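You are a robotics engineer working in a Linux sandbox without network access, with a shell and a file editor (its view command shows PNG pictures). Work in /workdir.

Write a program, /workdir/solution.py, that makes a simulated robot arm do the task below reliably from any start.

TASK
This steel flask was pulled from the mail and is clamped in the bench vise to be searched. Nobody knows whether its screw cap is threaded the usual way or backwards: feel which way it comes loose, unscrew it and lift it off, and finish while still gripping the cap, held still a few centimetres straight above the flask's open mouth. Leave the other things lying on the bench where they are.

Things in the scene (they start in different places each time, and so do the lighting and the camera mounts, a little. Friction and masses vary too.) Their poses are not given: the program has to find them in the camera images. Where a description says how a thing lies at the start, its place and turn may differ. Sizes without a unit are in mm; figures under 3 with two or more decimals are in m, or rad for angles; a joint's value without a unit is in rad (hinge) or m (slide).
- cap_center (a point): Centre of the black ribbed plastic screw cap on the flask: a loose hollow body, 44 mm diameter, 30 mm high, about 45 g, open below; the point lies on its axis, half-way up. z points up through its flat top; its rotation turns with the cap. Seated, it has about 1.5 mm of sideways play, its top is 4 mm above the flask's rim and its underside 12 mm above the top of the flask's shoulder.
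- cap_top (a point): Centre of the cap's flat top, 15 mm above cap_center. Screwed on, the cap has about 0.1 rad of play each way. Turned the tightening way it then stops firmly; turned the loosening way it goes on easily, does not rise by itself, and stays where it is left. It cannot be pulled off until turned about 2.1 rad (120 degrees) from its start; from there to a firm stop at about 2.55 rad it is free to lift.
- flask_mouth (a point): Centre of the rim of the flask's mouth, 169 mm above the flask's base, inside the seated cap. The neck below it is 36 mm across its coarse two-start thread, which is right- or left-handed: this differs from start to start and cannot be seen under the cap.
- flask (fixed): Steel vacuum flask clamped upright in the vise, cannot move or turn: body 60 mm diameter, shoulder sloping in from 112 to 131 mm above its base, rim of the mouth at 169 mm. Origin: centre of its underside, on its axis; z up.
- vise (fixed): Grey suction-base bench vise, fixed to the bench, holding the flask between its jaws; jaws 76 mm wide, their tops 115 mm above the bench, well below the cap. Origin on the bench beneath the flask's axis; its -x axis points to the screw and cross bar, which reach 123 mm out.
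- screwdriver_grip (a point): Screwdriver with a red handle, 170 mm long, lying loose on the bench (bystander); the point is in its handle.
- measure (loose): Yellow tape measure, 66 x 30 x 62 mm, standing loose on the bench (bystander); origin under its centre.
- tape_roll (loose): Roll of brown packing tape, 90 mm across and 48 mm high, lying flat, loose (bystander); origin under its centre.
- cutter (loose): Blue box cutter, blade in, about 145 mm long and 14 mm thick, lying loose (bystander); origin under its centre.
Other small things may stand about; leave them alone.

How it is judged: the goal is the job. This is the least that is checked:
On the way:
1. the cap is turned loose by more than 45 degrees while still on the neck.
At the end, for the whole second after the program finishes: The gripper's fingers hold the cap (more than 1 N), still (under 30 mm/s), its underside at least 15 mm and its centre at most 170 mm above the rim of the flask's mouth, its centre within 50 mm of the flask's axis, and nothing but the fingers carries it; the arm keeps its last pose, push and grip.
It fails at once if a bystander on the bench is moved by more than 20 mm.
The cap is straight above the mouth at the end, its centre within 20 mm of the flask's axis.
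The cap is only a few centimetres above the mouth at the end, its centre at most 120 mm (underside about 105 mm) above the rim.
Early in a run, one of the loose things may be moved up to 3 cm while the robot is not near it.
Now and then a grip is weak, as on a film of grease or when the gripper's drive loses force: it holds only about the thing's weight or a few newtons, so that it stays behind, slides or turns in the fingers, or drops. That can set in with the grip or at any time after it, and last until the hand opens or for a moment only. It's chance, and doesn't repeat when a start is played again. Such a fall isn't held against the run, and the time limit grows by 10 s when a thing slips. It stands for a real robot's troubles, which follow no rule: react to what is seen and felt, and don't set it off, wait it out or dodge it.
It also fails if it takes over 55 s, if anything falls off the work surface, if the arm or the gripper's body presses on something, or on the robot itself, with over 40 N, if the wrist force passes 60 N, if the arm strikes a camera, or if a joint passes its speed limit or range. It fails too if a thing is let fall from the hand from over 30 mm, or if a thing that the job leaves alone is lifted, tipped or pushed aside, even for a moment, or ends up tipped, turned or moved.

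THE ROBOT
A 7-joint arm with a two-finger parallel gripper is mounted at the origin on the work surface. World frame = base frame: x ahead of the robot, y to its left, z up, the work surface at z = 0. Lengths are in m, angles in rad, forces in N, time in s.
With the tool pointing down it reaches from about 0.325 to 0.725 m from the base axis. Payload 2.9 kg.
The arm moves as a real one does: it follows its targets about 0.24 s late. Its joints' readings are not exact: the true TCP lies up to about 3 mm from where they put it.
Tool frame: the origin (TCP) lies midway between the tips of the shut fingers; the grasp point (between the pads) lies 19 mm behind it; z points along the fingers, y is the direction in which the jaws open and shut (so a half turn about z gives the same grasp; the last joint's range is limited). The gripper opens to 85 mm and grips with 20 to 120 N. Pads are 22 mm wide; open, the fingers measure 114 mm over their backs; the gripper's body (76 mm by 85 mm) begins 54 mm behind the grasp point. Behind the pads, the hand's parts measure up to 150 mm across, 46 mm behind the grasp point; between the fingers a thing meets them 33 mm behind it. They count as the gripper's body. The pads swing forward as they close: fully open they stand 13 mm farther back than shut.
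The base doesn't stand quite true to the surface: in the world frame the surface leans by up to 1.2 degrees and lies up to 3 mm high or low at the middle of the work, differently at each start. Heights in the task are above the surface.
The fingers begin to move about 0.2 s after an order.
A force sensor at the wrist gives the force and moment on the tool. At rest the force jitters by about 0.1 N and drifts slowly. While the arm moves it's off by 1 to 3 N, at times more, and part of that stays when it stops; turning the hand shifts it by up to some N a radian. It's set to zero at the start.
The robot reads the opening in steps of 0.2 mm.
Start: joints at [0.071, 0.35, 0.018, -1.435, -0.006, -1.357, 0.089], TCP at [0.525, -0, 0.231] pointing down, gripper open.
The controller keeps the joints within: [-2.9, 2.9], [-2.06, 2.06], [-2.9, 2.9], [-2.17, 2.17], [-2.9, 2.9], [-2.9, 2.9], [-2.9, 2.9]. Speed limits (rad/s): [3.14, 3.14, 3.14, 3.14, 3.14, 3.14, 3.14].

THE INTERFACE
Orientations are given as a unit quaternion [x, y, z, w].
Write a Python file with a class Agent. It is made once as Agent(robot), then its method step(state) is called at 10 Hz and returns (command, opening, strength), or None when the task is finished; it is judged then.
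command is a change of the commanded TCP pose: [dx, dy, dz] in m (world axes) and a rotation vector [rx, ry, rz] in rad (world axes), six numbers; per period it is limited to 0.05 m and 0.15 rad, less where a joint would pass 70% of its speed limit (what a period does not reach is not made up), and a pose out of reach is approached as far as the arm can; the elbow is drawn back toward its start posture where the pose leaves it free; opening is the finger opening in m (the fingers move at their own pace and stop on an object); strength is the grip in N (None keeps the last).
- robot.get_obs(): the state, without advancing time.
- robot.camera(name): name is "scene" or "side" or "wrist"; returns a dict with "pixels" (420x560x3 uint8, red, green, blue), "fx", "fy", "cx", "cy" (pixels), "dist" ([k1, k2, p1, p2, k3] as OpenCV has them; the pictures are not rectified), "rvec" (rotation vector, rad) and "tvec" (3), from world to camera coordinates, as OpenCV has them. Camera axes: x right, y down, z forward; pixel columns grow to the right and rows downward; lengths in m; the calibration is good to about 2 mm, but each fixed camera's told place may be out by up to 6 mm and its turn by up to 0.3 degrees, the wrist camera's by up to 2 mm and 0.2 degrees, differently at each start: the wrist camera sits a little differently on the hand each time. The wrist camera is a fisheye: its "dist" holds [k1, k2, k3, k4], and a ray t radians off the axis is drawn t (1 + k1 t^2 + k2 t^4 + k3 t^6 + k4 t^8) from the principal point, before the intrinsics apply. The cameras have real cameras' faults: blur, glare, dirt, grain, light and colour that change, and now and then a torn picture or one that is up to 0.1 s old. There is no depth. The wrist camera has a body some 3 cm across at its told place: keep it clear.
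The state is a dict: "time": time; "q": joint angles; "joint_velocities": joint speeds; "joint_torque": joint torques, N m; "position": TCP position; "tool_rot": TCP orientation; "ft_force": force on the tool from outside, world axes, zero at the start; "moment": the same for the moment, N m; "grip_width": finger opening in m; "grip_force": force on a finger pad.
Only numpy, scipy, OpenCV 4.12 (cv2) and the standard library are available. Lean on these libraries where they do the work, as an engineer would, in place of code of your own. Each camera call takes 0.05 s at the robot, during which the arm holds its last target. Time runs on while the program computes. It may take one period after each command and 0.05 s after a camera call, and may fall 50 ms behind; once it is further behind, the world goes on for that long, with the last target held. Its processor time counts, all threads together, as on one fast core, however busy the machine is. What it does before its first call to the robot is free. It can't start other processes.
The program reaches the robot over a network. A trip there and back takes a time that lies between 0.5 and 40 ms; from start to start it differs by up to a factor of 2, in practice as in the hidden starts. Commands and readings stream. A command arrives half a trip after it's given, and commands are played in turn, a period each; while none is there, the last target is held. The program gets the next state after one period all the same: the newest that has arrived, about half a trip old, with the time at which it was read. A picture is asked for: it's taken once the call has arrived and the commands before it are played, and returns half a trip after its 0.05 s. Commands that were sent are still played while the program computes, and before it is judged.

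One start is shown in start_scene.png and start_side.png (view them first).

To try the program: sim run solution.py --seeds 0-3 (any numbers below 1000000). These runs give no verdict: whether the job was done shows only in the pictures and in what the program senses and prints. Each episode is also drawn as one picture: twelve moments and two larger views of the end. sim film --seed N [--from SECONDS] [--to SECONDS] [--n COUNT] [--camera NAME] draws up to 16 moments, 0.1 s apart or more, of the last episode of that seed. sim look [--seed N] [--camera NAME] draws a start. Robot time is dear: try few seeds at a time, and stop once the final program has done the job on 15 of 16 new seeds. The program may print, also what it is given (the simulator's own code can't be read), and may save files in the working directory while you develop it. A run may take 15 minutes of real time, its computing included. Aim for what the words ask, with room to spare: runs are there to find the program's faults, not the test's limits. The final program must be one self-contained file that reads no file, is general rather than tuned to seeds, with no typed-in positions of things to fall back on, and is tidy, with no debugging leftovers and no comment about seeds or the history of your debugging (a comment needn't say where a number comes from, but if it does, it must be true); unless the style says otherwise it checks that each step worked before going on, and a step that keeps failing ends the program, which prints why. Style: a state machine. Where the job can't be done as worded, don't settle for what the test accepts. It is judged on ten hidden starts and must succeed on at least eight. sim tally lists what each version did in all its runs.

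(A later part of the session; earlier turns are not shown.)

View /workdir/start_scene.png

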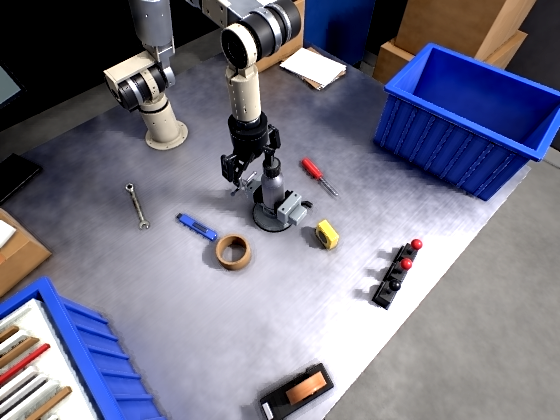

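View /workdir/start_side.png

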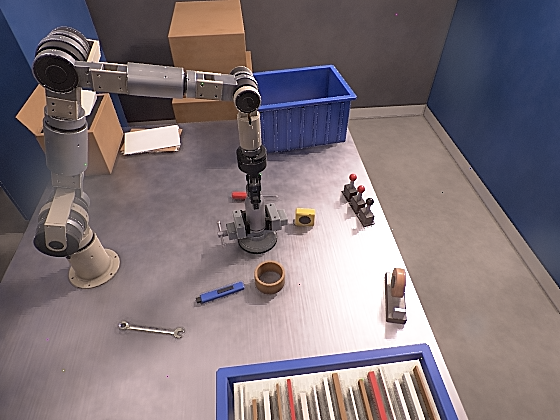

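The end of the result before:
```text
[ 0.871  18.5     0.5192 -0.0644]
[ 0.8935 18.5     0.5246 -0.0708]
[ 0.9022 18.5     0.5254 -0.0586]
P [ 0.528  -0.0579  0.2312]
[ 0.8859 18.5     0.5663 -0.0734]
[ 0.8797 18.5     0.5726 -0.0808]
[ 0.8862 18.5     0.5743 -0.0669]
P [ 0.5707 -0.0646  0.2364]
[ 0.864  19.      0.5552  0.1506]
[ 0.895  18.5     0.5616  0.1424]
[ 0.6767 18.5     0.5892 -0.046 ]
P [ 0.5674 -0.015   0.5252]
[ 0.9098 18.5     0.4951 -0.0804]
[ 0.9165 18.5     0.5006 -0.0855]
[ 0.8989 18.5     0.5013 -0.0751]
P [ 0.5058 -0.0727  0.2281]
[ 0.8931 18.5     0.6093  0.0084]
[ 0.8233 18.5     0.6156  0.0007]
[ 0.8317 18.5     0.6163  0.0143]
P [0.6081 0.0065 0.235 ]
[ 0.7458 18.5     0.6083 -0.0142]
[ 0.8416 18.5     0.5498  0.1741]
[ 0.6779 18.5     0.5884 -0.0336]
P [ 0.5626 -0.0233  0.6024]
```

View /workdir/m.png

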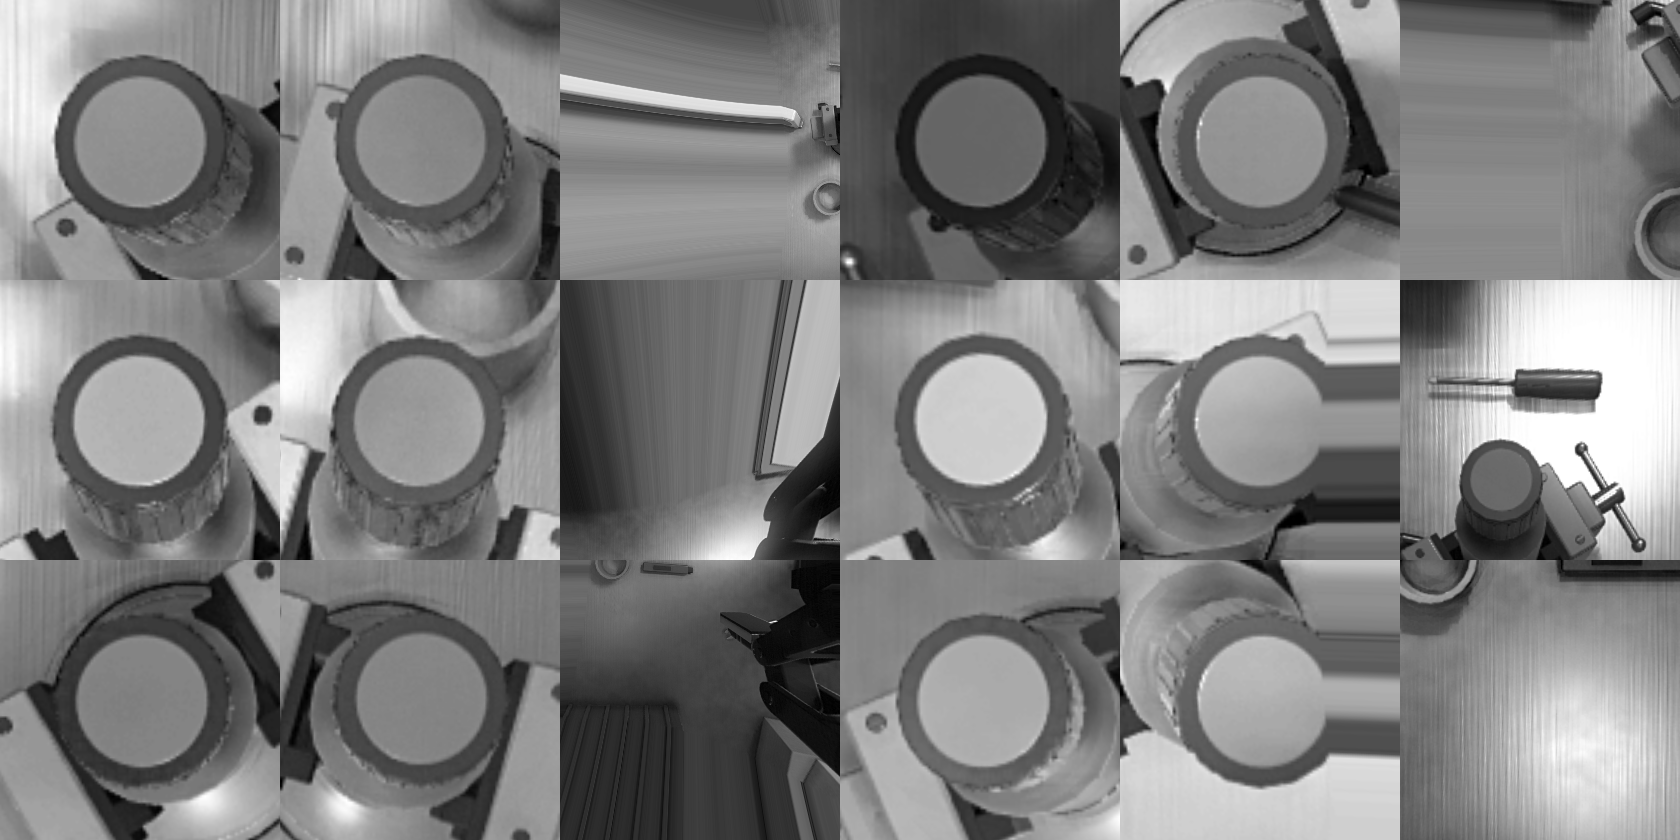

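```bash
cd /workdir; cat > vis.py <<'E'
import numpy as np, cv2
from scipy.spatial.transform import Rotation
from scipy.optimize import least_squares
CAP_RADIUS=0.022
DISC_RADIUS=0.0165

class WristView:
    """One wrist picture, sampled at world points."""

    def __init__(self, shot):
        self.pixels = shot["pixels"]
        self.rvec = np.asarray(shot["rvec"], float)
        self.tvec = np.asarray(shot["tvec"], float)
        self.dist = np.asarray(shot["dist"], float)
        self.matrix = np.array([[shot["fx"], 0, shot["cx"]], [0, shot["fy"], shot["cy"]], [0, 0, 1.0]])
        self.eye = -Rotation.from_rotvec(self.rvec).inv().apply(self.tvec)
        gray = cv2.cvtColor(self.pixels, cv2.COLOR_RGB2GRAY)
        self.log_gray = np.log(gray.astype(np.float32) + 8.0)

    def sample(self, image, x, y, z):
        """Values of `image` at the points (x, y) of the level plane z, and which are in view."""
        points = np.dstack([x, y, np.full_like(x, z)]).reshape(1, -1, 3)
        uv = cv2.fisheye.projectPoints(points, self.rvec, self.tvec, self.matrix, self.dist)[0]
        uv = uv.reshape(*x.shape, 2).astype(np.float32)
        inside = ((uv >= 0) & (uv <= np.array(image.shape[1::-1]) - 1)).all(axis=2)
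        return cv2.remap(image, uv, None, cv2.INTER_LINEAR, borderMode=cv2.BORDER_REPLICATE), inside

    def at_true_size(self, xy, z, radius):
        """Centre of the disc that looks like a circle of `radius` round `xy` in the plane z."""
        return self.eye + (np.array([*xy, z]) - self.eye) * DISC_RADIUS / radius

    def disc_candidates(self, centre, reach, heights, count=5):
        """Bright level discs of the right size near `centre`, the likeliest first."""
        cell = 0.0015
        z = np.mean(heights)
        axis = np.arange(-reach, reach, cell)
        x, y = np.meshgrid(centre[0] + axis, centre[1] + axis)
        plane, inside = self.sample(cv2.GaussianBlur(self.log_gray, (0, 0), 0.8), x, y, z)
        gx, gy = (cv2.Sobel(plane, -1, i, 1 - i, scale=1 / 8) for i in (1, 0))
        weight = inside / (np.hypot(gx, gy) + np.float32(0.015))
        gx, gy = gx * weight, gy * weight

        low, high = (DISC_RADIUS * (self.eye[2] - z) / (self.eye[2] - h) / cell for h in heights)
        radii = np.arange(low, high + 0.5, 0.6)
        kx, ky = np.meshgrid(*[np.arange(-int(high) - 3, int(high) + 4)] * 2)
        distance = np.hypot(kx, ky) + 1e-9
        scores = []
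        for radius in radii:
            ring = np.exp(-0.5 * ((distance - radius) / 0.6) ** 2)
            ring /= -ring.sum() * distance
            scores.append(cv2.filter2D(gx, -1, ring * kx) + cv2.filter2D(gy, -1, ring * ky))
        scores = np.array(scores)
        best = scores.max(axis=0)
        rows, cols = np.nonzero((best == cv2.dilate(best, np.ones((9, 9)))) & (best > 0.3))
        order = np.argsort(-best[rows, cols])[:count]
        return [self.at_true_size((x[r, c], y[r, c]), z, radii[scores[:, r, c].argmax()] * cell)
                for r, c in zip(rows[order], cols[order])]

    def fit_disc(self, guess):
        """Fit the disc's edge near `guess`. Returns (centre, share of the edge that fits)."""
        angles = np.linspace(0, 2 * np.pi, 90, endpoint=False)
        cos, sin = np.cos(angles), np.sin(angles)
        centre = guess
        for span in (0.003, 0.0015):
            radii = DISC_RADIUS + np.linspace(-span, span, 41)
            rays, inside = self.sample(self.log_gray, centre[0] + np.outer(cos, radii),
                                       centre[1] + np.outer(sin, radii), centre[2])
            fall = -gaussian_filter1d(rays, 0.0004 / (radii[1] - radii[0]), axis=1, order=1, mode="nearest")
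            peak = fall.argmax(axis=1)
            seen = inside.all(axis=1) & (peak > 0) & (peak < len(radii) - 1)
            if seen.sum() < 30:
                return centre, 0.0
            ex, ey = (radii[peak] * cos)[seen], (radii[peak] * sin)[seen]
            fit = least_squares(lambda p: 1000 * (np.hypot(ex - p[0], ey - p[1]) - p[2]),
                                [0, 0, DISC_RADIUS], loss="cauchy", f_scale=0.25, x_scale=0.001)
            centre = self.at_true_size(centre[:2] + fit.x[:2], centre[2], fit.x[2])
        share = np.sum(np.abs(fit.fun) < 0.45) / len(angles)

        radii = np.array([0.8 * DISC_RADIUS, (DISC_RADIUS + CAP_RADIUS) / 2])
        colours, _ = self.sample(self.pixels, centre[0] + np.outer(cos, radii),
                                 centre[1] + np.outer(sin, radii), centre[2])
        disc, ring = np.median(colours, axis=0) + 8.0
        self.dbg=(disc.mean()/ring.mean(), np.ptp(np.log(ring/disc)))
        if disc.mean() < 1.04 * ring.mean() or np.ptp(np.log(ring / disc)) > 0.3:
            return centre, 0.0
        return centre, share
from scipy.ndimage import gaussian_filter1d
if __name__=='__main__':
    import pickle,glob,time
    np.set_printoptions(precision=4,suppress=True,linewidth=200)
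    for f in sorted(glob.glob('data/c*.pkl')):
        rec=pickle.load(open(f,'rb'));A=0;b=0;ps=[]
        for st,c in rec:
            t=time.process_time()
            v=WristView(c['wrist']);out=[]
            for g in v.disc_candidates(v.eye[:2]-[.03,0],0.27,(0.17,0.29)):
                v.dbg=(0,0);p,s=v.fit_disc(g);out.append((s,p,v.dbg))
            out.sort(key=lambda o:-o[0])
            print(round(time.process_time()-t,2),*[np.r_[s,p,d] for s,p,d in out[:2]])
            d=out[0][1]-v.eye;d/=np.linalg.norm(d);M=np.eye(3)-np.outer(d,d);A=A+M;b=b+M@v.eye
        print('   tri',np.linalg.solve(A,b))
E
python3 vis.py
```

```text
0.27 [ 1.      0.5274 -0.0578  0.2293  1.4737  0.0175] [ 0.5     0.525  -0.0922  0.2624  1.1373  0.0417]
0.28 [ 1.      0.5275 -0.0584  0.2297  1.5734  0.0309] [ 0.4889  0.5757 -0.0854  0.2438  1.1555  0.0969]
0.22 [ 1.      0.5284 -0.0577  0.2311  1.5918  0.0035] [ 0.5667  0.4979 -0.1177  0.2641  1.1374  0.0882]
   tri [ 0.528  -0.0576  0.2314]
0.22 [ 1.      0.5703 -0.0654  0.2328  1.4874  0.0248] [ 0.4444  0.6013 -0.1116  0.2385  1.1275  0.0366]
0.26 [ 1.      0.5706 -0.0658  0.2334  1.5203  0.0467] [ 0.5333  0.5393 -0.0748  0.258   1.0644  0.034 ]
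0.26 [ 1.      0.5711 -0.0651  0.2347  1.6146  0.0237] [ 0.4667  0.5549 -0.0337  0.1794  1.1279  0.0164]
   tri [ 0.5707 -0.0649  0.2352]
0.24 [1.     0.5608 0.1311 0.2347 1.488  0.1029] [ 0.5111  0.613  -0.0329  0.1681  1.2083  0.0316]
0.26 [1.     0.5607 0.1309 0.2343 1.6269 0.0465] [0.4556 0.1641 0.3197 0.1379 1.3523 0.0168]
0.27 [1.     0.5612 0.1303 0.2358 1.6454 0.0177] [ 0.4444  0.594  -0.0491  0.1788  1.1366  0.0462]
   tri [0.5609 0.1305 0.2357]
0.22 [ 1.      0.506  -0.0725  0.2281  1.8706  0.0417] [ 0.4556  0.5282 -0.0491  0.1791  1.1635  0.0454]
0.23 [ 1.      0.506  -0.0728  0.2282  1.9152  0.0274] [ 0.4889  0.5263 -0.0339  0.2132  1.1948  0.0077]
0.22 [ 1.      0.5066 -0.0725  0.2282  1.7353  0.0451] [ 0.5     0.5569 -0.179   0.1758  1.0818  0.1618]
   tri [ 0.5064 -0.0724  0.2292]
0.23 [1.     0.6084 0.0069 0.2334 1.5789 0.0455] [ 0.6444  0.6262 -0.0876  0.2398  1.2908  0.1557]
0.29 [0.8333 0.6088 0.0063 0.2323 1.588  0.0365] [ 0.4111  0.6181 -0.0879  0.1803  1.292   0.0882]
0.23 [0.8333 0.6089 0.007  0.2341 1.5806 0.0642] [ 0.4889  0.6165 -0.1248  0.1926  1.1637  0.1331]
   tri [0.6084 0.0068 0.2353]
0.21 [0.9889 0.548  0.1647 0.2246 1.2369 0.0097] [ 0.7889  0.6075 -0.013   0.2376  1.1895  0.2611]
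0.21 [1.     0.5497 0.1593 0.2316 1.3733 0.0133] [0.4667 0.2149 0.3692 0.1622 1.4196 0.1484]
0.22 [0.4889 0.5504 0.123  0.2733 1.2747 0.1149] [0.4333 0.5432 0.1168 0.1766 1.3407 0.0108]
   tri [0.5497 0.1603 0.2296]
```

```bash
cd /workdir; sed -i 's/> 0.3:$/> 0.2:/' vis.py; python3 - <<'E'
v=open('vis.py').read().split("if __name__")[0]
open('explore.py','w').write(v+'''
import pickle,time
class Agent:
    def __init__(s, robot):
        s.r=robot; s.g=None; s.log=[]; s.shots=[]; s.op=0.085; s.F=20; s.yaw=0; s.tag=''
    def move(s,d,dy=0,v=0.02,w=0.1,wait=6):
        n=int(max(1,np.ceil(np.linalg.norm(d)/v),np.ceil(abs(dy)/w)))
        for _ in range(n): yield [*(np.array(d)/n),0,0,dy/n]
        for _ in range(wait): yield [0]*6
    def shot(s):
        c=s.r.camera('wrist'); s.shots.append((s.tag,s.st,c)); return WristView(c)
    def run(s):
        s.tag='up'
        yield from s.move([0,0,.17],v=.03)
        v=s.shot()
        cap,sc=max((v.fit_disc(g) for g in v.disc_candidates(v.eye[:2]-[.03,0],0.27,(0.17,0.29))),key=lambda o:o[1])
        print(cap,sc); s.tag='hover'
        yield from s.move(cap+[0,0,.04]-s.st['position'],-np.arctan2(cap[1],cap[0])*0,wait=8)
        for i in range(2):
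            cap,sc=s.shot().fit_disc(cap); print(cap,sc,s.st['position'],s.st['q'][6])
            yield from s.move(cap+[0,0,.04]-s.st['position'],wait=5)
        s.tag='down'
        yield from s.move(cap+[0,0,-.028]-s.st['position'],v=.008)
        print(s.shot().fit_disc(cap),s.st['position'])
        s.tag='grip'; s.op=0.0
        yield from s.move([0,0,0],wait=14)
        s.F=40
        yield from s.move([0,0,0],wait=4)
        print(s.shot().fit_disc(cap),s.st['position'])
        s.tag='probe'; m0=s.st['moment'][2]; sg=1; y=0
        while y<0.45:
            y+=.03; yield [0,0,0,0,0,.03]
            if abs(s.st['moment'][2]-m0)>.4: sg=-1;break
        s.tag='turn'
        while sg*y<2.75:
            d=sg*(.08 if sg*y<2.3 else .03); y+=d; yield [0,0,0,0,0,d]
            if -sg*(s.st['moment'][2]-m0)>.5 or np.linalg.norm(s.st['ft_force'])>35: break
        s.tag='ease'
        yield from s.move([0,0,0],sg*2.33-y,wait=4)
        print(s.shot().fit_disc(cap),s.st['position'])
        s.tag='lift'
        for i in range(20):
            yield [0,0,.003,0,0,0]
            if abs(s.st['ft_force'][2])>15: break
        yield from s.move([0,0,0])
        print(s.shot().fit_disc(cap+[0,0,.06]),s.st['position'])
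        s.tag='drop'; s.op=.05
        yield from s.move([0,0,0],wait=10)
        s.shot()
        pickle.dump((s.log,s.shots),open('/workdir/data/e%.3f_%.3f.pkl'%tuple(cap[:2]),'wb'))
    def step(s,st):
        s.st=st
        s.g=s.g or s.run()
        c=next(s.g,None)
        s.log.append((s.tag,st,c))
        return None if c is None else (c,s.op,s.F)
''')
E
sim run explore.py --seeds 0-1; cat > pl.py <<'E'
import pickle,sys,numpy as np
from scipy.spatial.transform import Rotation as R
np.set_printoptions(precision=2,suppress=True,linewidth=220,floatmode='fixed',sign=' ')
log,shots=pickle.load(open(sys.argv[1],'rb'))
t0=float(sys.argv[2]) if len(sys.argv)>2 else 0
t1=float(sys.argv[3]) if len(sys.argv)>3 else 99
c=np.array([.525,0,.231,0,0,0])
for tag,st,cmd in log:
    M=R.from_quat(st['tool_rot']).as_matrix()
    if t0<=st['time']<=t1: print('%5.2f %-7s'%(st['time'],tag),'c',c[:3]*1000,'%.2f'%c[5],'e',(st['position']-c[:3])*1000,'%.3f'%np.arctan2(M[1,0],M[0,0]),'q7 %.2f'%st['q'][6],'F',st['ft_force'],'M',st['moment'],'w %.1f g %.0f'%(st['grip_width']*1000,st['grip_force']))
    if cmd is not None: c=c+cmd
E
ls data
```

```text
seed 0: ran (17.32 s, 0.1 s of it while the program computed)
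  peaks (forces smoothed over 0.04 s; joint_speed as a share of its limit): {'wrist_N': 24.93, 'joint_speed': 0.26}
  printed:
    [ 0.57044168 -0.06490267  0.23249175] 1.0
    [ 0.57049802 -0.0648363   0.23551045] 1.0 [ 0.57014735 -0.06442053  0.27390257] -0.021928548469475943
    [ 0.57042471 -0.06486413  0.23532815] 1.0 [ 0.56969307 -0.06549928  0.27344928] -0.02087059897298619
    (array([ 0.57041464, -0.06523935,  0.2359437 ]), np.float64(1.0)) [ 0.57051795 -0.0648792   0.20800132]
    (array([ 0.57083773, -0.06533281,  0.2360081 ]), np.float64(1.0)) [ 0.57077835 -0.06481204  0.20787534]
    (array([ 0.57111003, -0.06391954,  0.23631073]), np.float64(1.0)) [ 0.57180099 -0.06411553  0.20775709]
    (array([ 0.57042471, -0.06486413,  0.29532815]), 0.0) [ 0.57180608 -0.06405182  0.20786579]
seed 1: ran (17.63 s, 0.1 s of it while the program computed)
  peaks (forces smoothed over 0.04 s; joint_speed as a share of its limit): {'wrist_N': 21.66, 'joint_speed': 0.29}
  printed:
    [0.56081639 0.13144338 0.23414456] 1.0
    [0.55960548 0.13050535 0.23367404] 1.0 [0.56118577 0.13102031 0.27598293] 0.3385746778713431
    [0.55958321 0.1304831  0.23357619] 1.0 [0.55981076 0.13041569 0.27211095] 0.33648166639835425
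    (array([0.55942533, 0.13016136, 0.23412456]), np.float64(1.0)) [0.56018541 0.13065075 0.20739802]
    (array([0.55980079, 0.13147675, 0.23420447]), np.float64(0.9888888888888889)) [0.56024542 0.12999504 0.20724664]
    (array([0.56147295, 0.12888167, 0.23520725]), np.float64(1.0)) [0.56062901 0.1297938  0.20722805]
    (array([0.55958321, 0.1304831 , 0.29357619]), 0.0) [0.56060134 0.12978549 0.20731368]
seed 0 drawn, picture: /workdir/pics/film_8_0.png
seed 1 drawn, picture: /workdir/pics/film_8_1.png
2 run
c1799213956.85.pkl
c1799213957.31.pkl
c1799213957.37.pkl
c1799213958.69.pkl
c1799213970.14.pkl
c1799213970.55.pkl
e0.560_0.130.pkl
e0.570_-0.065.pkl
```

```bash
cd /workdir; python3 pl.py data/e0.570_-0.065.pkl
```

```bash
cd /workdir; python3 pl.py data/e0.560_0.130.pkl 5.5
```

View /workdir/pics/film_8_0.png

```text
 0.00 up      c [ 525.00    0.00  231.00] 0.00 e [ 0.69  4.39 -2.55] 0.006 q7 0.09 F [ 0.00  0.00  0.00] M [-0.00 -0.00 -0.00] w 85.4 g 0
 0.09 up      c [ 525.00    0.00  259.33] 0.00 e [  0.77   4.35 -30.81] 0.006 q7 0.09 F [-0.35 -0.33 -0.21] M [-0.02  0.02 -0.00] w 85.4 g 0
 0.19 up      c [ 525.00    0.00  287.67] 0.00 e [  0.71   4.05 -54.35] 0.006 q7 0.09 F [-0.24  0.77 -1.29] M [-0.00 -0.01  0.00] w 85.4 g 0
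 0.29 up      c [ 525.00    0.00  316.00] 0.00 e [  1.17   2.24 -66.61] 0.003 q7 0.09 F [ 0.27 -0.78 -0.75] M [-0.04  0.01 -0.00] w 85.0 g 0
 0.39 up      c [ 525.00    0.00  344.33] 0.00 e [  2.05   2.22 -72.53] 0.004 q7 0.09 F [-1.43 -0.29  0.50] M [-0.02 -0.00 -0.00] w 85.0 g 0
 0.49 up      c [ 525.00    0.00  372.67] 0.00 e [  2.78   2.30 -75.26] 0.004 q7 0.09 F [ 0.30  0.12  0.16] M [-0.02  0.01  0.01] w 85.0 g 0
 0.59 up      c [ 525.00    0.00  401.00] 0.00 e [  3.36   2.40 -76.39] 0.004 q7 0.10 F [-1.29  0.01 -1.05] M [-0.02 -0.01  0.00] w 85.0 g 0
 0.69 up      c [ 525.00    0.00  401.00] 0.00 e [  3.40   2.47 -46.72] 0.004 q7 0.10 F [-0.86  0.38  0.24] M [-0.01  0.00 -0.00] w 85.0 g 0
 0.79 up      c [ 525.00    0.00  401.00] 0.00 e [  2.80   2.21 -22.13] 0.004 q7 0.10 F [-0.65  0.17  0.66] M [-0.02  0.01  0.00] w 85.0 g 0
 0.89 up      c [ 525.00    0.00  401.00] 0.00 e [ 1.80  2.11 -9.83] 0.003 q7 0.10 F [-0.34 -0.64 -0.09] M [-0.02  0.00  0.00] w 85.0 g 0
 0.99 up      c [ 525.00    0.00  401.00] 0.00 e [ 0.89  1.74 -4.15] 0.003 q7 0.10 F [-0.04  0.01 -0.02] M [-0.02  0.01 -0.00] w 85.0 g 0
 1.09 up      c [ 525.00    0.00  401.00] 0.00 e [ 0.41  1.15 -1.78] 0.002 q7 0.10 F [-0.11 -0.18  0.00] M [-0.02  0.01 -0.00] w 85.0 g 0
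 1.19 hover   c [ 525.00    0.00  401.00] 0.00 e [ 0.19  0.65 -0.71] 0.001 q7 0.10 F [-0.01 -0.22 -0.11] M [-0.02  0.00 -0.00] w 85.0 g 0
 1.48 hover   c [530.66  -8.19 385.02] 0.00 e [-5.62  8.19 16.08] -0.000 q7 0.10 F [-0.08 -0.07 -0.07] M [-0.01  0.01 -0.00] w 85.0 g 0
 1.57 hover   c [536.31 -16.39 369.05] 0.00 e [-10.56  15.03  31.00] 0.001 q7 0.10 F [-0.58  0.10  0.91] M [-0.01  0.03  0.00] w 85.0 g 0
 1.68 hover   c [541.97 -24.58 353.07] 0.00 e [-12.02  19.52  37.91] 0.003 q7 0.09 F [-0.27  0.02  0.18] M [ 0.02  0.01 -0.00] w 85.0 g 0
 1.77 hover   c [547.62 -32.77 337.10] 0.00 e [-13.14  20.23  40.47] 0.001 q7 0.08 F [-0.45  0.62 -0.40] M [-0.02  0.01 -0.00] w 85.0 g 0
 1.88 hover   c [553.28 -40.97 321.12] 0.00 e [-13.63  20.48  42.04] 0.001 q7 0.06 F [ 0.19 -0.22  0.10] M [-0.01  0.01 -0.00] w 85.0 g 0
 1.98 hover   c [558.94 -49.16 305.15] 0.00 e [-13.79  20.43  42.83] 0.001 q7 0.05 F [-0.10 -0.74  0.01] M [-0.01  0.00 -0.00] w 85.0 g 0
 2.08 hover   c [564.59 -57.36 289.17] 0.00 e [-13.86  20.59  43.15] 0.001 q7 0.03 F [-0.14 -0.22 -0.26] M [-0.01  0.01 -0.00] w 85.0 g 0
 2.17 hover   c [570.25 -65.55 273.20] 0.00 e [-13.88  20.70  43.27] 0.001 q7 0.02 F [-0.92 -0.08  0.02] M [-0.01  0.01  0.00] w 85.0 g 0
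 2.27 hover   c [570.25 -65.55 273.20] 0.00 e [-8.28 12.54 27.37] 0.001 q7 0.00 F [ 0.77  0.20  0.20] M [-0.02 -0.00  0.00] w 85.0 g 0
 2.38 hover   c [570.25 -65.55 273.20] 0.00 e [-4.06  5.65 14.23] -0.000 q7 -0.01 F [-0.46 -0.59 -0.73] M [-0.02 -0.01 -0.00] w 85.0 g 0
 2.48 hover   c [570.25 -65.55 273.20] 0.00 e [-1.92  0.61  7.13] -0.004 q7 -0.02 F [-0.26 -0.12 -0.49] M [-0.02 -0.00 -0.01] w 85.0 g 0
 2.58 hover   c [570.25 -65.55 273.20] 0.00 e [-1.12 -2.54  3.73] -0.006 q7 -0.02 F [-0.12 -0.41 -0.07] M [-0.02  0.00 -0.00] w 85.0 g 0
 2.67 hover   c [570.25 -65.55 273.20] 0.00 e [-0.63 -2.59  2.11] -0.005 q7 -0.02 F [ 0.15 -0.29 -0.27] M [-0.03 -0.00  0.00] w 85.0 g 0
 2.77 hover   c [570.25 -65.55 273.20] 0.00 e [-0.23 -0.51  1.34] -0.001 q7 -0.02 F [ 0.23 -0.09 -0.65] M [-0.02  0.00  0.00] w 85.0 g 0
 2.88 hover   c [570.25 -65.55 273.20] 0.00 e [ 0.13  2.44  0.91] 0.004 q7 -0.02 F [ 0.17  1.11 -0.23] M [ 0.10 -0.00  0.00] w 85.0 g 0
 2.98 hover   c [570.25 -65.55 273.20] 0.00 e [-0.10  1.13  0.70] 0.002 q7 -0.02 F [ 0.02 -0.51 -0.04] M [-0.03  0.01  0.00] w 85.0 g 0
 3.15 hover   c [570.60 -65.96 274.81] 0.00 e [-0.38  2.04 -1.25] 0.003 q7 -0.02 F [ 0.15 -0.02 -0.33] M [-0.01  0.00 -0.00] w 85.0 g 0
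 3.25 hover   c [570.60 -65.96 274.81] 0.00 e [-0.36  1.49 -1.29] 0.002 q7 -0.02 F [ 0.07 -0.34  0.01] M [-0.02 -0.00 -0.00] w 85.0 g 0
 3.35 hover   c [570.60 -65.96 274.81] 0.00 e [-0.33  1.12 -1.34] 0.001 q7 -0.02 F [-0.05 -0.35  0.04] M [-0.02  0.01  0.00] w 85.0 g 0
 3.45 hover   c [570.60 -65.96 274.81] 0.00 e [-0.28  0.93 -1.37] 0.000 q7 -0.02 F [-0.09 -0.20 -0.00] M [-0.02  0.01 -0.00] w 85.0 g 0
 3.55 hover   c [570.60 -65.96 274.81] 0.00 e [-0.63  0.91 -1.41] 0.000 q7 -0.02 F [ 0.01 -0.23 -0.11] M [-0.02  0.00  0.01] w 85.0 g 0
 3.65 hover   c [570.60 -65.96 274.81] 0.00 e [-0.90  0.47 -1.36] -0.000 q7 -0.02 F [-0.19 -0.19 -0.19] M [-0.02  0.00  0.00] w 85.0 g 0
 3.83 hover   c [571.33 -65.33 276.68] 0.00 e [-1.11 -0.47 -2.37] -0.000 q7 -0.02 F [-0.01 -0.25 -0.12] M [-0.02  0.01 -0.01] w 85.0 g 0
 3.93 hover   c [571.33 -65.33 276.68] 0.00 e [-0.82 -0.42 -1.60] -0.000 q7 -0.02 F [-0.30 -0.02 -0.45] M [-0.01  0.01 -0.00] w 85.0 g 0
 4.03 hover   c [571.33 -65.33 276.68] 0.00 e [-0.40 -0.20 -0.61] -0.000 q7 -0.02 F [-0.28  0.04  0.25] M [-0.01  0.00  0.00] w 85.0 g 0
 4.13 hover   c [571.33 -65.33 276.68] 0.00 e [-0.21 -0.06 -0.39] 0.000 q7 -0.02 F [-0.05 -0.36 -0.08] M [-0.01  0.00  0.00] w 85.0 g 0
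 4.23 hover   c [571.33 -65.33 276.68] 0.00 e [-0.10 -0.03 -0.11] 0.000 q7 -0.02 F [-0.02 -0.11 -0.06] M [-0.02  0.00 -0.00] w 85.0 g 0
 4.33 down    c [571.33 -65.33 276.68] 0.00 e [-0.05 -0.01 -0.01] -0.000 q7 -0.02 F [-0.07 -0.04 -0.14] M [-0.01  0.01  0.00] w 85.0 g 0
 4.43 down    c [571.24 -65.28 268.98] 0.00 e [ 0.07 -0.06  7.71] -0.000 q7 -0.02 F [-0.11  0.02 -0.16] M [-0.01  0.00 -0.00] w 85.0 g 0
 4.53 down    c [571.14 -65.22 261.27] 0.00 e [ 0.27 -0.14 15.42] -0.000 q7 -0.02 F [-0.22  0.11 -0.36] M [-0.01  0.02  0.00] w 85.0 g 0
 4.63 down    c [571.05 -65.17 253.57] 0.00 e [ 1.35 -0.10 19.92] 0.000 q7 -0.02 F [ 0.22  0.01  0.09] M [-0.01  0.02  0.00] w 85.0 g 0
 4.73 down    c [570.95 -65.12 245.86] 0.00 e [  1.17   0.02  20.50] 0.001 q7 -0.02 F [ 0.29 -0.48  0.49] M [-0.02  0.01 -0.00] w 85.0 g 0
 4.83 down    c [570.86 -65.07 238.16] 0.00 e [ 0.94 -0.20 20.54] 0.000 q7 -0.02 F [ 0.08 -0.08 -0.32] M [-0.00 -0.00  0.00] w 85.0 g 0
 4.93 down    c [570.76 -65.01 230.45] 0.00 e [ 0.61 -1.18 20.58] -0.001 q7 -0.02 F [ 0.43  0.37  0.20] M [-0.02  0.01  0.00] w 85.0 g 0
 5.03 down    c [570.67 -64.96 222.75] 0.00 e [ 0.50 -1.36 20.57] -0.001 q7 -0.02 F [ 0.22 -0.39 -0.28] M [-0.02  0.00 -0.00] w 85.0 g 0
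 5.13 down    c [570.57 -64.91 215.04] 0.00 e [ 0.45 -1.39 20.57] -0.000 q7 -0.02 F [-0.82 -0.43 -0.84] M [-0.01  0.00  0.00] w 85.0 g 0
 5.23 down    c [570.48 -64.86 207.33] 0.00 e [ 0.42 -0.91 20.48] -0.000 q7 -0.02 F [ 0.23 -0.71 -0.04] M [-0.01 -0.00  0.00] w 85.0 g 0
 5.33 down    c [570.48 -64.86 207.33] 0.00 e [ 0.30 -0.47 12.73] 0.000 q7 -0.02 F [ 0.06 -0.20 -0.48] M [-0.01  0.01  0.00] w 85.0 g 0
 5.43 down    c [570.48 -64.86 207.33] 0.00 e [ 0.07 -0.20  6.55] 0.000 q7 -0.02 F [-0.08 -0.21 -0.35] M [-0.02  0.01 -0.00] w 85.0 g 0
 5.53 down    c [570.48 -64.86 207.33] 0.00 e [ 0.05 -0.11  3.32] 0.000 q7 -0.02 F [ 0.12 -0.31  0.02] M [-0.02 -0.00  0.00] w 85.0 g 0
 5.63 down    c [570.48 -64.86 207.33] 0.00 e [ 0.06 -0.07  1.76] 0.000 q7 -0.02 F [-0.27 -0.02 -0.07] M [-0.01  0.00 -0.00] w 85.0 g 0
 5.73 down    c [570.48 -64.86 207.33] 0.00 e [ 0.06 -0.04  1.02] 0.000 q7 -0.02 F [ 0.20 -0.32  0.21] M [-0.01  0.00 -0.00] w 85.0 g 0
 5.83 grip    c [570.48 -64.86 207.33] 0.00 e [ 0.04 -0.02  0.67] 0.000 q7 -0.02 F [ 0.04 -0.21 -0.08] M [-0.02  0.01  0.00] w 85.0 g 0
 6.01 grip    c [570.48 -64.86 207.33] 0.00 e [-0.00 -0.01  0.42] 0.000 q7 -0.02 F [ 0.00 -0.08  0.04] M [-0.01  0.00 -0.01] w 85.0 g 0
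 6.11 grip    c [570.48 -64.86 207.33] 0.00 e [-0.03 -0.01  0.36] 0.000 q7 -0.02 F [ 0.01 -0.16  0.03] M [-0.02  0.00  0.00] w 85.0 g 0
 6.21 grip    c [570.48 -64.86 207.33] 0.00 e [-0.05 -0.01  0.33] 0.000 q7 -0.02 F [-0.04 -0.19 -0.05] M [-0.01  0.00  0.00] w 76.1 g 0
 6.31 grip    c [570.48 -64.86 207.33] 0.00 e [-0.07 -0.01  0.31] 0.000 q7 -0.02 F [-0.05 -0.18 -0.10] M [-0.01  0.00 -0.00] w 62.3 g 0
 6.41 grip    c [570.48 -64.86 207.33] 0.00 e [-0.09 -0.01  0.29] 0.000 q7 -0.02 F [ 0.06 -0.10 -0.06] M [-0.01  0.00  0.00] w 47.2 g 0
 6.51 grip    c [570.48 -64.86 207.33] 0.00 e [ 0.30 -0.03  0.49] 0.000 q7 -0.02 F [-0.14 -0.17  1.00] M [ 0.02 -0.04  0.00] w 43.7 g 21
 6.61 grip    c [570.48 -64.86 207.33] 0.00 e [ 0.28 -0.04  0.46] 0.000 q7 -0.02 F [-0.05  0.08  3.16] M [ 0.05  0.03 -0.00] w 43.7 g 21
 6.71 grip    c [570.48 -64.86 207.33] 0.00 e [ 0.27 -0.03  0.46] 0.000 q7 -0.02 F [-0.08  0.01  2.94] M [ 0.04  0.02 -0.00] w 43.7 g 21
 6.81 grip    c [570.48 -64.86 207.33] 0.00 e [ 0.27 -0.04  0.47] -0.000 q7 -0.02 F [ 0.01 -0.07  2.71] M [ 0.04  0.01  0.00] w 43.7 g 21
 6.91 grip    c [570.48 -64.86 207.33] 0.00 e [ 0.27 -0.03  0.47] -0.000 q7 -0.02 F [-0.31 -0.47  2.76] M [-0.05  0.04  0.00] w 43.7 g 21
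 7.01 grip    c [570.48 -64.86 207.33] 0.00 e [ 0.28 -0.02  0.46] -0.000 q7 -0.02 F [-0.24 -0.73  3.05] M [-0.08  0.04  0.00] w 43.7 g 21
 7.11 grip    c [570.48 -64.86 207.33] 0.00 e [ 0.27 -0.02  0.45] -0.000 q7 -0.02 F [-0.31 -0.57  3.22] M [-0.06  0.04 -0.00] w 43.7 g 21
 7.21 grip    c [570.48 -64.86 207.33] 0.00 e [ 0.26 -0.01  0.45] -0.000 q7 -0.02 F [-0.30 -0.70  3.41] M [-0.08  0.04  0.00] w 43.7 g 21
 7.31 grip    c [570.48 -64.86 207.33] 0.00 e [ 0.27 -0.00  0.45] -0.000 q7 -0.02 F [-0.18 -0.73  3.46] M [-0.08  0.04  0.01] w 43.7 g 21
 7.41 grip    c [570.48 -64.86 207.33] 0.00 e [ 0.26 -0.00  0.45] -0.000 q7 -0.02 F [-0.31 -0.87  3.59] M [-0.10  0.04  0.01] w 43.7 g 21
 7.51 grip    c [570.48 -64.86 207.33] 0.00 e [ 0.30  0.04  0.54] -0.000 q7 -0.02 F [ 0.12 -0.29  5.37] M [ 0.01 -0.03 -0.00] w 43.2 g 41
 7.61 grip    c [570.48 -64.86 207.33] 0.00 e [ 0.30  0.05  0.54] -0.000 q7 -0.02 F [ 0.11 -0.70  5.84] M [-0.06 -0.01  0.00] w 43.2 g 41
 7.71 grip    c [570.48 -64.86 207.33] 0.00 e [ 0.30  0.04  0.54] -0.000 q7 -0.02 F [ 0.05 -0.43  6.03] M [-0.01  0.00  0.00] w 43.2 g 41
 7.81 grip    c [570.48 -64.86 207.33] 0.00 e [ 0.30  0.05  0.54] -0.000 q7 -0.02 F [ 0.11 -0.61  5.97] M [-0.04  0.01 -0.00] w 43.2 g 41
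 7.91 probe   c [570.48 -64.86 207.33] 0.00 e [ 0.30  0.04  0.54] -0.000 q7 -0.02 F [ 0.04 -0.48  6.05] M [-0.02  0.00  0.00] w 43.2 g 41
 8.08 probe   c [570.48 -64.86 207.33] 0.03 e [ 0.29  0.05  0.53] -0.000 q7 -0.02 F [-0.03 -0.81  6.28] M [-0.08  0.04  0.00] w 43.2 g 41
 8.18 probe   c [570.48 -64.86 207.33] 0.06 e [ 0.34  0.11  0.53] 0.005 q7 -0.02 F [-0.17 -0.75  6.97] M [-0.08  0.04 -0.00] w 43.2 g 41
 8.28 probe   c [570.48 -64.86 207.33] 0.09 e [ 0.44  0.26  0.48] 0.016 q7 -0.03 F [ 0.16 -0.83  9.48] M [-0.04  0.01 -0.01] w 43.2 g 41
 8.38 probe   c [570.48 -64.86 207.33] 0.12 e [ 0.61  0.35  0.44] 0.040 q7 -0.06 F [-1.17 -0.59 13.08] M [ 0.07  0.18 -0.02] w 43.2 g 41
 8.48 probe   c [570.48 -64.86 207.33] 0.15 e [ 0.77  0.52  0.41] 0.065 q7 -0.08 F [-2.60 -0.28 16.54] M [ 0.11  0.45 -0.17] w 43.2 g 42
 8.58 turn    c [570.48 -64.86 207.33] 0.18 e [ 0.82  0.51  0.36] 0.089 q7 -0.10 F [-5.16  1.00 20.58] M [ 0.33  0.91 -0.53] w 43.2 g 42
 8.68 turn    c [570.48 -64.86 207.33] 0.10 e [ 0.81  0.51  0.37] 0.111 q7 -0.12 F [-4.55  1.24 20.01] M [ 0.42  0.78 -0.98] w 43.2 g 42
 8.78 turn    c [570.48 -64.86 207.33] 0.02 e [ 0.80  0.53  0.36] 0.118 q7 -0.13 F [-4.56  1.39 20.19] M [ 0.41  0.79 -0.93] w 43.2 g 42
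 8.88 turn    c [570.48 -64.86 207.33] -0.06 e [ 0.76  0.51  0.39] 0.097 q7 -0.11 F [-2.49  0.93 17.75] M [ 0.32  0.41 -0.20] w 43.2 g 42
 8.98 turn    c [570.48 -64.86 207.33] -0.14 e [ 0.51  0.33  0.45] 0.051 q7 -0.07 F [-0.05  0.78 14.38] M [ 0.32 -0.02  0.01] w 43.2 g 41
 9.08 turn    c [570.48 -64.86 207.33] -0.22 e [ 0.05 -0.05  0.46] -0.010 q7 -0.01 F [-0.45 -0.11 13.23] M [ 0.21 -0.03  0.02] w 43.2 g 41
 9.18 turn    c [570.48 -64.86 207.33] -0.30 e [-0.41 -0.37  0.45] -0.085 q7 0.06 F [ 0.05 -0.11 13.34] M [ 0.16  0.02  0.01] w 43.2 g 41
 9.28 turn    c [570.48 -64.86 207.33] -0.38 e [-0.80 -0.52  0.45] -0.162 q7 0.13 F [ 0.21 -0.19 13.16] M [ 0.14  0.02  0.01] w 43.2 g 41
 9.38 turn    c [570.48 -64.86 207.33] -0.46 e [-1.18 -0.59  0.45] -0.241 q7 0.21 F [-0.36 -0.25 13.70] M [ 0.14  0.07  0.02] w 43.2 g 41
 9.48 turn    c [570.48 -64.86 207.33] -0.54 e [-1.15 -0.66  0.44] -0.321 q7 0.28 F [-0.71 -0.22 13.95] M [ 0.14  0.13  0.01] w 43.2 g 41
 9.58 turn    c [570.48 -64.86 207.33] -0.62 e [-1.05 -0.72  0.44] -0.401 q7 0.36 F [-0.20 -0.19 13.64] M [ 0.14  0.14  0.02] w 43.2 g 41
 9.68 turn    c [570.48 -64.86 207.33] -0.70 e [-0.95 -0.78  0.44] -0.481 q7 0.44 F [ 0.20 -0.60 13.83] M [ 0.13  0.12  0.01] w 43.2 g 41
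 9.78 turn    c [570.48 -64.86 207.33] -0.78 e [-1.03 -0.77  0.43] -0.561 q7 0.51 F [-0.06 -0.32 13.49] M [ 0.12  0.09  0.02] w 43.2 g 41
 9.88 turn    c [570.48 -64.86 207.33] -0.86 e [-1.04 -0.77  0.43] -0.641 q7 0.59 F [-0.27 -0.70 13.45] M [ 0.12  0.10  0.02] w 43.2 g 41
 9.98 turn    c [570.48 -64.86 207.33] -0.94 e [-1.03 -0.78  0.43] -0.721 q7 0.66 F [-0.59 -0.09 13.11] M [ 0.11  0.08  0.01] w 43.2 g 41
10.08 turn    c [570.48 -64.86 207.33] -1.02 e [-1.04 -0.81  0.42] -0.801 q7 0.74 F [ 0.48 -0.26 13.51] M [ 0.11  0.09  0.02] w 43.2 g 41
10.18 turn    c [570.48 -64.86 207.33] -1.10 e [-1.04 -0.73  0.41] -0.881 q7 0.82 F [ 0.17 -0.07 13.50] M [ 0.13  0.09  0.01] w 43.2 g 41
10.28 turn    c [570.48 -64.86 207.33] -1.18 e [-1.02 -0.71  0.41] -0.961 q7 0.89 F [ 0.08 -1.15 13.47] M [ 0.13  0.07  0.01] w 43.2 g 41
10.38 turn    c [570.48 -64.86 207.33] -1.26 e [-0.98 -0.74  0.41] -1.041 q7 0.97 F [ 0.59 -0.93 13.21] M [ 0.11  0.05  0.01] w 43.2 g 41
10.48 turn    c [570.48 -64.86 207.33] -1.34 e [-0.96 -0.81  0.40] -1.121 q7 1.05 F [ 1.20 -1.20 13.64] M [ 0.10  0.05  0.01] w 43.2 g 41
10.58 turn    c [570.48 -64.86 207.33] -1.42 e [-1.01 -0.74  0.40] -1.201 q7 1.12 F [ 0.53 -1.20 14.15] M [ 0.13  0.09  0.01] w 43.2 g 41
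10.68 turn    c [570.48 -64.86 207.33] -1.50 e [-0.99 -0.68  0.40] -1.281 q7 1.20 F [ 1.19 -1.33 14.58] M [ 0.12  0.07  0.02] w 43.2 g 41
10.78 turn    c [570.48 -64.86 207.33] -1.58 e [-0.92 -0.70  0.40] -1.361 q7 1.28 F [ 0.23 -1.90 13.68] M [ 0.11  0.04  0.01] w 43.2 g 41
10.88 turn    c [570.48 -64.86 207.33] -1.66 e [-0.90 -0.78  0.41] -1.441 q7 1.35 F [ 1.07 -1.76 13.84] M [ 0.08  0.03  0.02] w 43.2 g 41
10.98 turn    c [570.48 -64.86 207.33] -1.74 e [-0.93 -0.75  0.41] -1.521 q7 1.43 F [ 1.10 -1.76 13.70] M [ 0.10  0.07  0.03] w 43.2 g 41
11.08 turn    c [570.48 -64.86 207.33] -1.82 e [-0.97 -0.65  0.41] -1.601 q7 1.51 F [ 0.73 -1.90 13.26] M [ 0.13  0.09  0.02] w 43.2 g 41
11.18 turn    c [570.48 -64.86 207.33] -1.90 e [-0.87 -0.63  0.42] -1.681 q7 1.59 F [ 0.53 -1.36 13.16] M [ 0.11  0.03  0.02] w 43.2 g 41
11.28 turn    c [570.48 -64.86 207.33] -1.98 e [-0.83 -0.70  0.43] -1.761 q7 1.66 F [ 0.61 -1.94 13.81] M [ 0.09  0.01  0.02] w 43.2 g 41
11.38 turn    c [570.48 -64.86 207.33] -2.06 e [-0.84 -0.76  0.43] -1.841 q7 1.74 F [ 0.88 -2.30 13.75] M [ 0.10  0.02  0.02] w 43.2 g 41
11.48 turn    c [570.48 -64.86 207.33] -2.14 e [-0.91 -0.66  0.44] -1.921 q7 1.82 F [ 0.62 -1.83 13.26] M [ 0.13  0.09  0.02] w 43.2 g 41
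11.58 turn    c [570.48 -64.86 207.33] -2.22 e [-0.84 -0.60  0.44] -2.001 q7 1.90 F [ 0.60 -1.77 13.73] M [ 0.13  0.03  0.02] w 43.2 g 41
11.68 turn    c [570.48 -64.86 207.33] -2.30 e [-0.77 -0.59  0.45] -2.081 q7 1.98 F [ 0.92 -2.83 14.56] M [ 0.12  0.00  0.02] w 43.2 g 41
11.78 turn    c [570.48 -64.86 207.33] -2.33 e [-0.78 -0.56  0.45] -2.160 q7 2.05 F [ 0.98 -2.72 14.16] M [ 0.13  0.01  0.02] w 43.2 g 41
11.88 turn    c [570.48 -64.86 207.33] -2.36 e [-0.80 -0.53  0.45] -2.228 q7 2.12 F [ 0.37 -2.65 13.68] M [ 0.15  0.04  0.02] w 43.2 g 41
11.98 turn    c [570.48 -64.86 207.33] -2.39 e [-0.84 -0.48  0.45] -2.281 q7 2.17 F [ 0.57 -2.15 14.27] M [ 0.18  0.07  0.02] w 43.2 g 41
12.08 turn    c [570.48 -64.86 207.33] -2.42 e [-0.82 -0.46  0.45] -2.322 q7 2.21 F [ 0.70 -1.88 14.04] M [ 0.19  0.04  0.02] w 43.2 g 41
12.18 turn    c [570.48 -64.86 207.33] -2.45 e [-0.79 -0.40  0.45] -2.359 q7 2.25 F [ 0.13 -2.87 15.13] M [ 0.02  0.13  0.03] w 43.2 g 41
12.28 turn    c [570.48 -64.86 207.33] -2.48 e [-0.67 -0.36  0.41] -2.392 q7 2.28 F [-1.63 -2.70 17.94] M [ 0.04  0.40  0.03] w 43.2 g 42
12.38 turn    c [570.48 -64.86 207.33] -2.51 e [-0.47 -0.46  0.39] -2.423 q7 2.32 F [-1.89 -2.29 20.62] M [ 0.12  0.42  0.02] w 43.2 g 42
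12.48 turn    c [570.48 -64.86 207.33] -2.54 e [-0.27 -0.60  0.37] -2.452 q7 2.35 F [-2.29 -1.81 23.17] M [ 0.22  0.50  0.04] w 43.2 g 42
12.58 turn    c [570.48 -64.86 207.33] -2.57 e [-0.03 -0.79  0.35] -2.482 q7 2.38 F [-2.42 -1.55 25.18] M [ 0.30  0.56  0.03] w 43.2 g 42
12.68 turn    c [570.48 -64.86 207.33] -2.60 e [ 0.14 -0.90  0.37] -2.512 q7 2.41 F [-2.51 -2.39 23.42] M [ 0.27  0.55  0.06] w 43.2 g 42
12.78 turn    c [570.48 -64.86 207.33] -2.63 e [ 0.24 -0.63  0.38] -2.541 q7 2.44 F [-4.18 -1.68 23.00] M [ 0.35  0.81  0.10] w 43.2 g 42
12.88 turn    c [570.48 -64.86 207.33] -2.66 e [ 0.41 -0.15  0.38] -2.571 q7 2.47 F [-4.74 -1.90 22.33] M [ 0.33  0.92  0.11] w 43.2 g 42
12.98 turn    c [570.48 -64.86 207.33] -2.69 e [ 0.61  0.36  0.38] -2.601 q7 2.50 F [-4.60 -2.40 21.68] M [ 0.29  0.94  0.17] w 43.2 g 42
13.08 ease    c [570.48 -64.86 207.33] -2.72 e [ 0.62  0.44  0.40] -2.626 q7 2.53 F [-4.66 -2.29 20.59] M [ 0.22  1.01  0.53] w 43.2 g 42
13.18 ease    c [570.48 -64.86 207.33] -2.62 e [ 0.60  0.43  0.40] -2.648 q7 2.55 F [-5.17 -1.91 20.77] M [ 0.29  0.98  0.99] w 43.2 g 42
13.28 ease    c [570.48 -64.86 207.33] -2.52 e [ 0.58  0.42  0.41] -2.652 q7 2.56 F [-4.26 -2.34 20.09] M [ 0.24  0.80  0.84] w 43.2 g 42
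13.38 ease    c [570.48 -64.86 207.33] -2.43 e [ 0.68  0.49  0.42] -2.621 q7 2.54 F [-0.80 -2.64 18.91] M [ 0.13  0.23 -0.01] w 43.2 g 42
13.48 ease    c [570.48 -64.86 207.33] -2.33 e [ 0.97  0.58  0.42] -2.566 q7 2.49 F [-0.23 -2.25 19.02] M [ 0.11  0.03 -0.03] w 43.2 g 42
13.58 ease    c [570.48 -64.86 207.33] -2.33 e [ 1.17  0.63  0.42] -2.484 q7 2.41 F [ 0.86 -2.73 18.82] M [ 0.10 -0.03 -0.03] w 43.2 g 42
13.68 ease    c [570.48 -64.86 207.33] -2.33 e [ 1.26  0.68  0.42] -2.416 q7 2.35 F [ 1.31 -2.52 18.82] M [ 0.10 -0.02 -0.04] w 43.2 g 42
13.78 ease    c [570.48 -64.86 207.33] -2.33 e [ 1.30  0.72  0.42] -2.376 q7 2.31 F [ 1.04 -2.60 18.97] M [ 0.11 -0.02 -0.03] w 43.2 g 42
13.88 lift    c [570.48 -64.86 207.33] -2.33 e [ 1.32  0.74  0.42] -2.355 q7 2.30 F [ 0.79 -2.62 18.62] M [ 0.11 -0.02 -0.03] w 43.2 g 42
14.06 lift    c [570.48 -64.86 210.33] -2.33 e [ 1.33  0.75 -2.57] -2.341 q7 2.29 F [ 0.95 -2.26 18.52] M [ 0.09 -0.02 -0.04] w 43.2 g 42
14.16 lift    c [570.48 -64.86 210.33] -2.33 e [ 1.34  0.76 -2.54] -2.339 q7 2.28 F [ 0.57 -2.56 15.73] M [ 0.04  0.04 -0.03] w 43.2 g 41
14.26 lift    c [570.48 -64.86 210.33] -2.33 e [ 1.36  0.77 -2.51] -2.337 q7 2.28 F [-0.51 -2.81 13.27] M [ 0.01  0.21 -0.01] w 43.2 g 41
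14.36 lift    c [570.48 -64.86 210.33] -2.33 e [ 1.34  0.78 -2.49] -2.336 q7 2.28 F [ 0.24 -3.03 11.26] M [-0.04  0.06 -0.02] w 43.2 g 41
14.46 lift    c [570.48 -64.86 210.33] -2.33 e [ 1.34  0.79 -2.48] -2.335 q7 2.29 F [ 0.45 -3.04 10.95] M [-0.04  0.05 -0.01] w 43.2 g 41
14.56 lift    c [570.48 -64.86 210.33] -2.33 e [ 1.33  0.80 -2.47] -2.335 q7 2.29 F [ 0.68 -3.18 10.42] M [-0.06 -0.01 -0.02] w 43.2 g 41
14.66 lift    c [570.48 -64.86 210.33] -2.33 e [ 1.33  0.80 -2.47] -2.335 q7 2.29 F [ 0.67 -3.16 10.14] M [-0.07 -0.02 -0.02] w 43.2 g 41
14.76 drop    c [570.48 -64.86 210.33] -2.33 e [ 1.33  0.80 -2.47] -2.335 q7 2.29 F [ 0.80 -3.16 10.07] M [-0.07 -0.02 -0.02] w 43.2 g 41
14.93 drop    c [570.48 -64.86 210.33] -2.33 e [ 1.32  0.80 -2.47] -2.335 q7 2.29 F [ 0.77 -3.16 10.03] M [-0.06 -0.02 -0.02] w 43.2 g 41
15.03 drop    c [570.48 -64.86 210.33] -2.33 e [ 1.33  0.80 -2.47] -2.335 q7 2.29 F [ 0.78 -3.20 10.06] M [-0.07 -0.03 -0.02] w 43.2 g 41
15.13 drop    c [570.48 -64.86 210.33] -2.33 e [ 0.44  1.55 -4.63] -2.335 q7 2.29 F [-0.40 -2.57 -1.25] M [-0.10  0.01 -0.01] w 49.8 g 0
15.23 drop    c [570.48 -64.86 210.33] -2.33 e [ 0.10  1.25 -4.22] -2.333 q7 2.29 F [ 0.63 -2.93 -0.32] M [-0.11 -0.01 -0.00] w 50.0 g 0
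15.33 drop    c [570.48 -64.86 210.33] -2.33 e [ 0.13  0.74 -2.80] -2.333 q7 2.29 F [ 0.35 -2.82 -0.22] M [-0.11 -0.02 -0.01] w 50.0 g 0
15.43 drop    c [570.48 -64.86 210.33] -2.33 e [ 0.22  0.44 -1.41] -2.332 q7 2.29 F [ 0.61 -2.96 -0.05] M [-0.11 -0.01 -0.01] w 50.0 g 0
15.53 drop    c [570.48 -64.86 210.33] -2.33 e [ 0.07  0.28 -0.77] -2.331 q7 2.29 F [ 0.35 -3.01 -0.10] M [-0.10 -0.00 -0.01] w 50.0 g 0
15.63 drop    c [570.48 -64.86 210.33] -2.33 e [ 0.07  0.16 -0.30] -2.330 q7 2.29 F [ 0.71 -2.98 -0.01] M [-0.11 -0.02 -0.00] w 50.0 g 0
15.73 drop    c [570.48 -64.86 210.33] -2.33 e [-0.05  0.10 -0.01] -2.330 q7 2.29 F [ 0.81 -2.80  0.03] M [-0.11 -0.01 -0.00] w 50.0 g 0
15.83 drop    c [570.48 -64.86 210.33] -2.33 e [-0.07  0.06  0.13] -2.330 q7 2.29 F [ 0.72 -2.77 -0.01] M [-0.10 -0.02 -0.01] w 50.0 g 0
```

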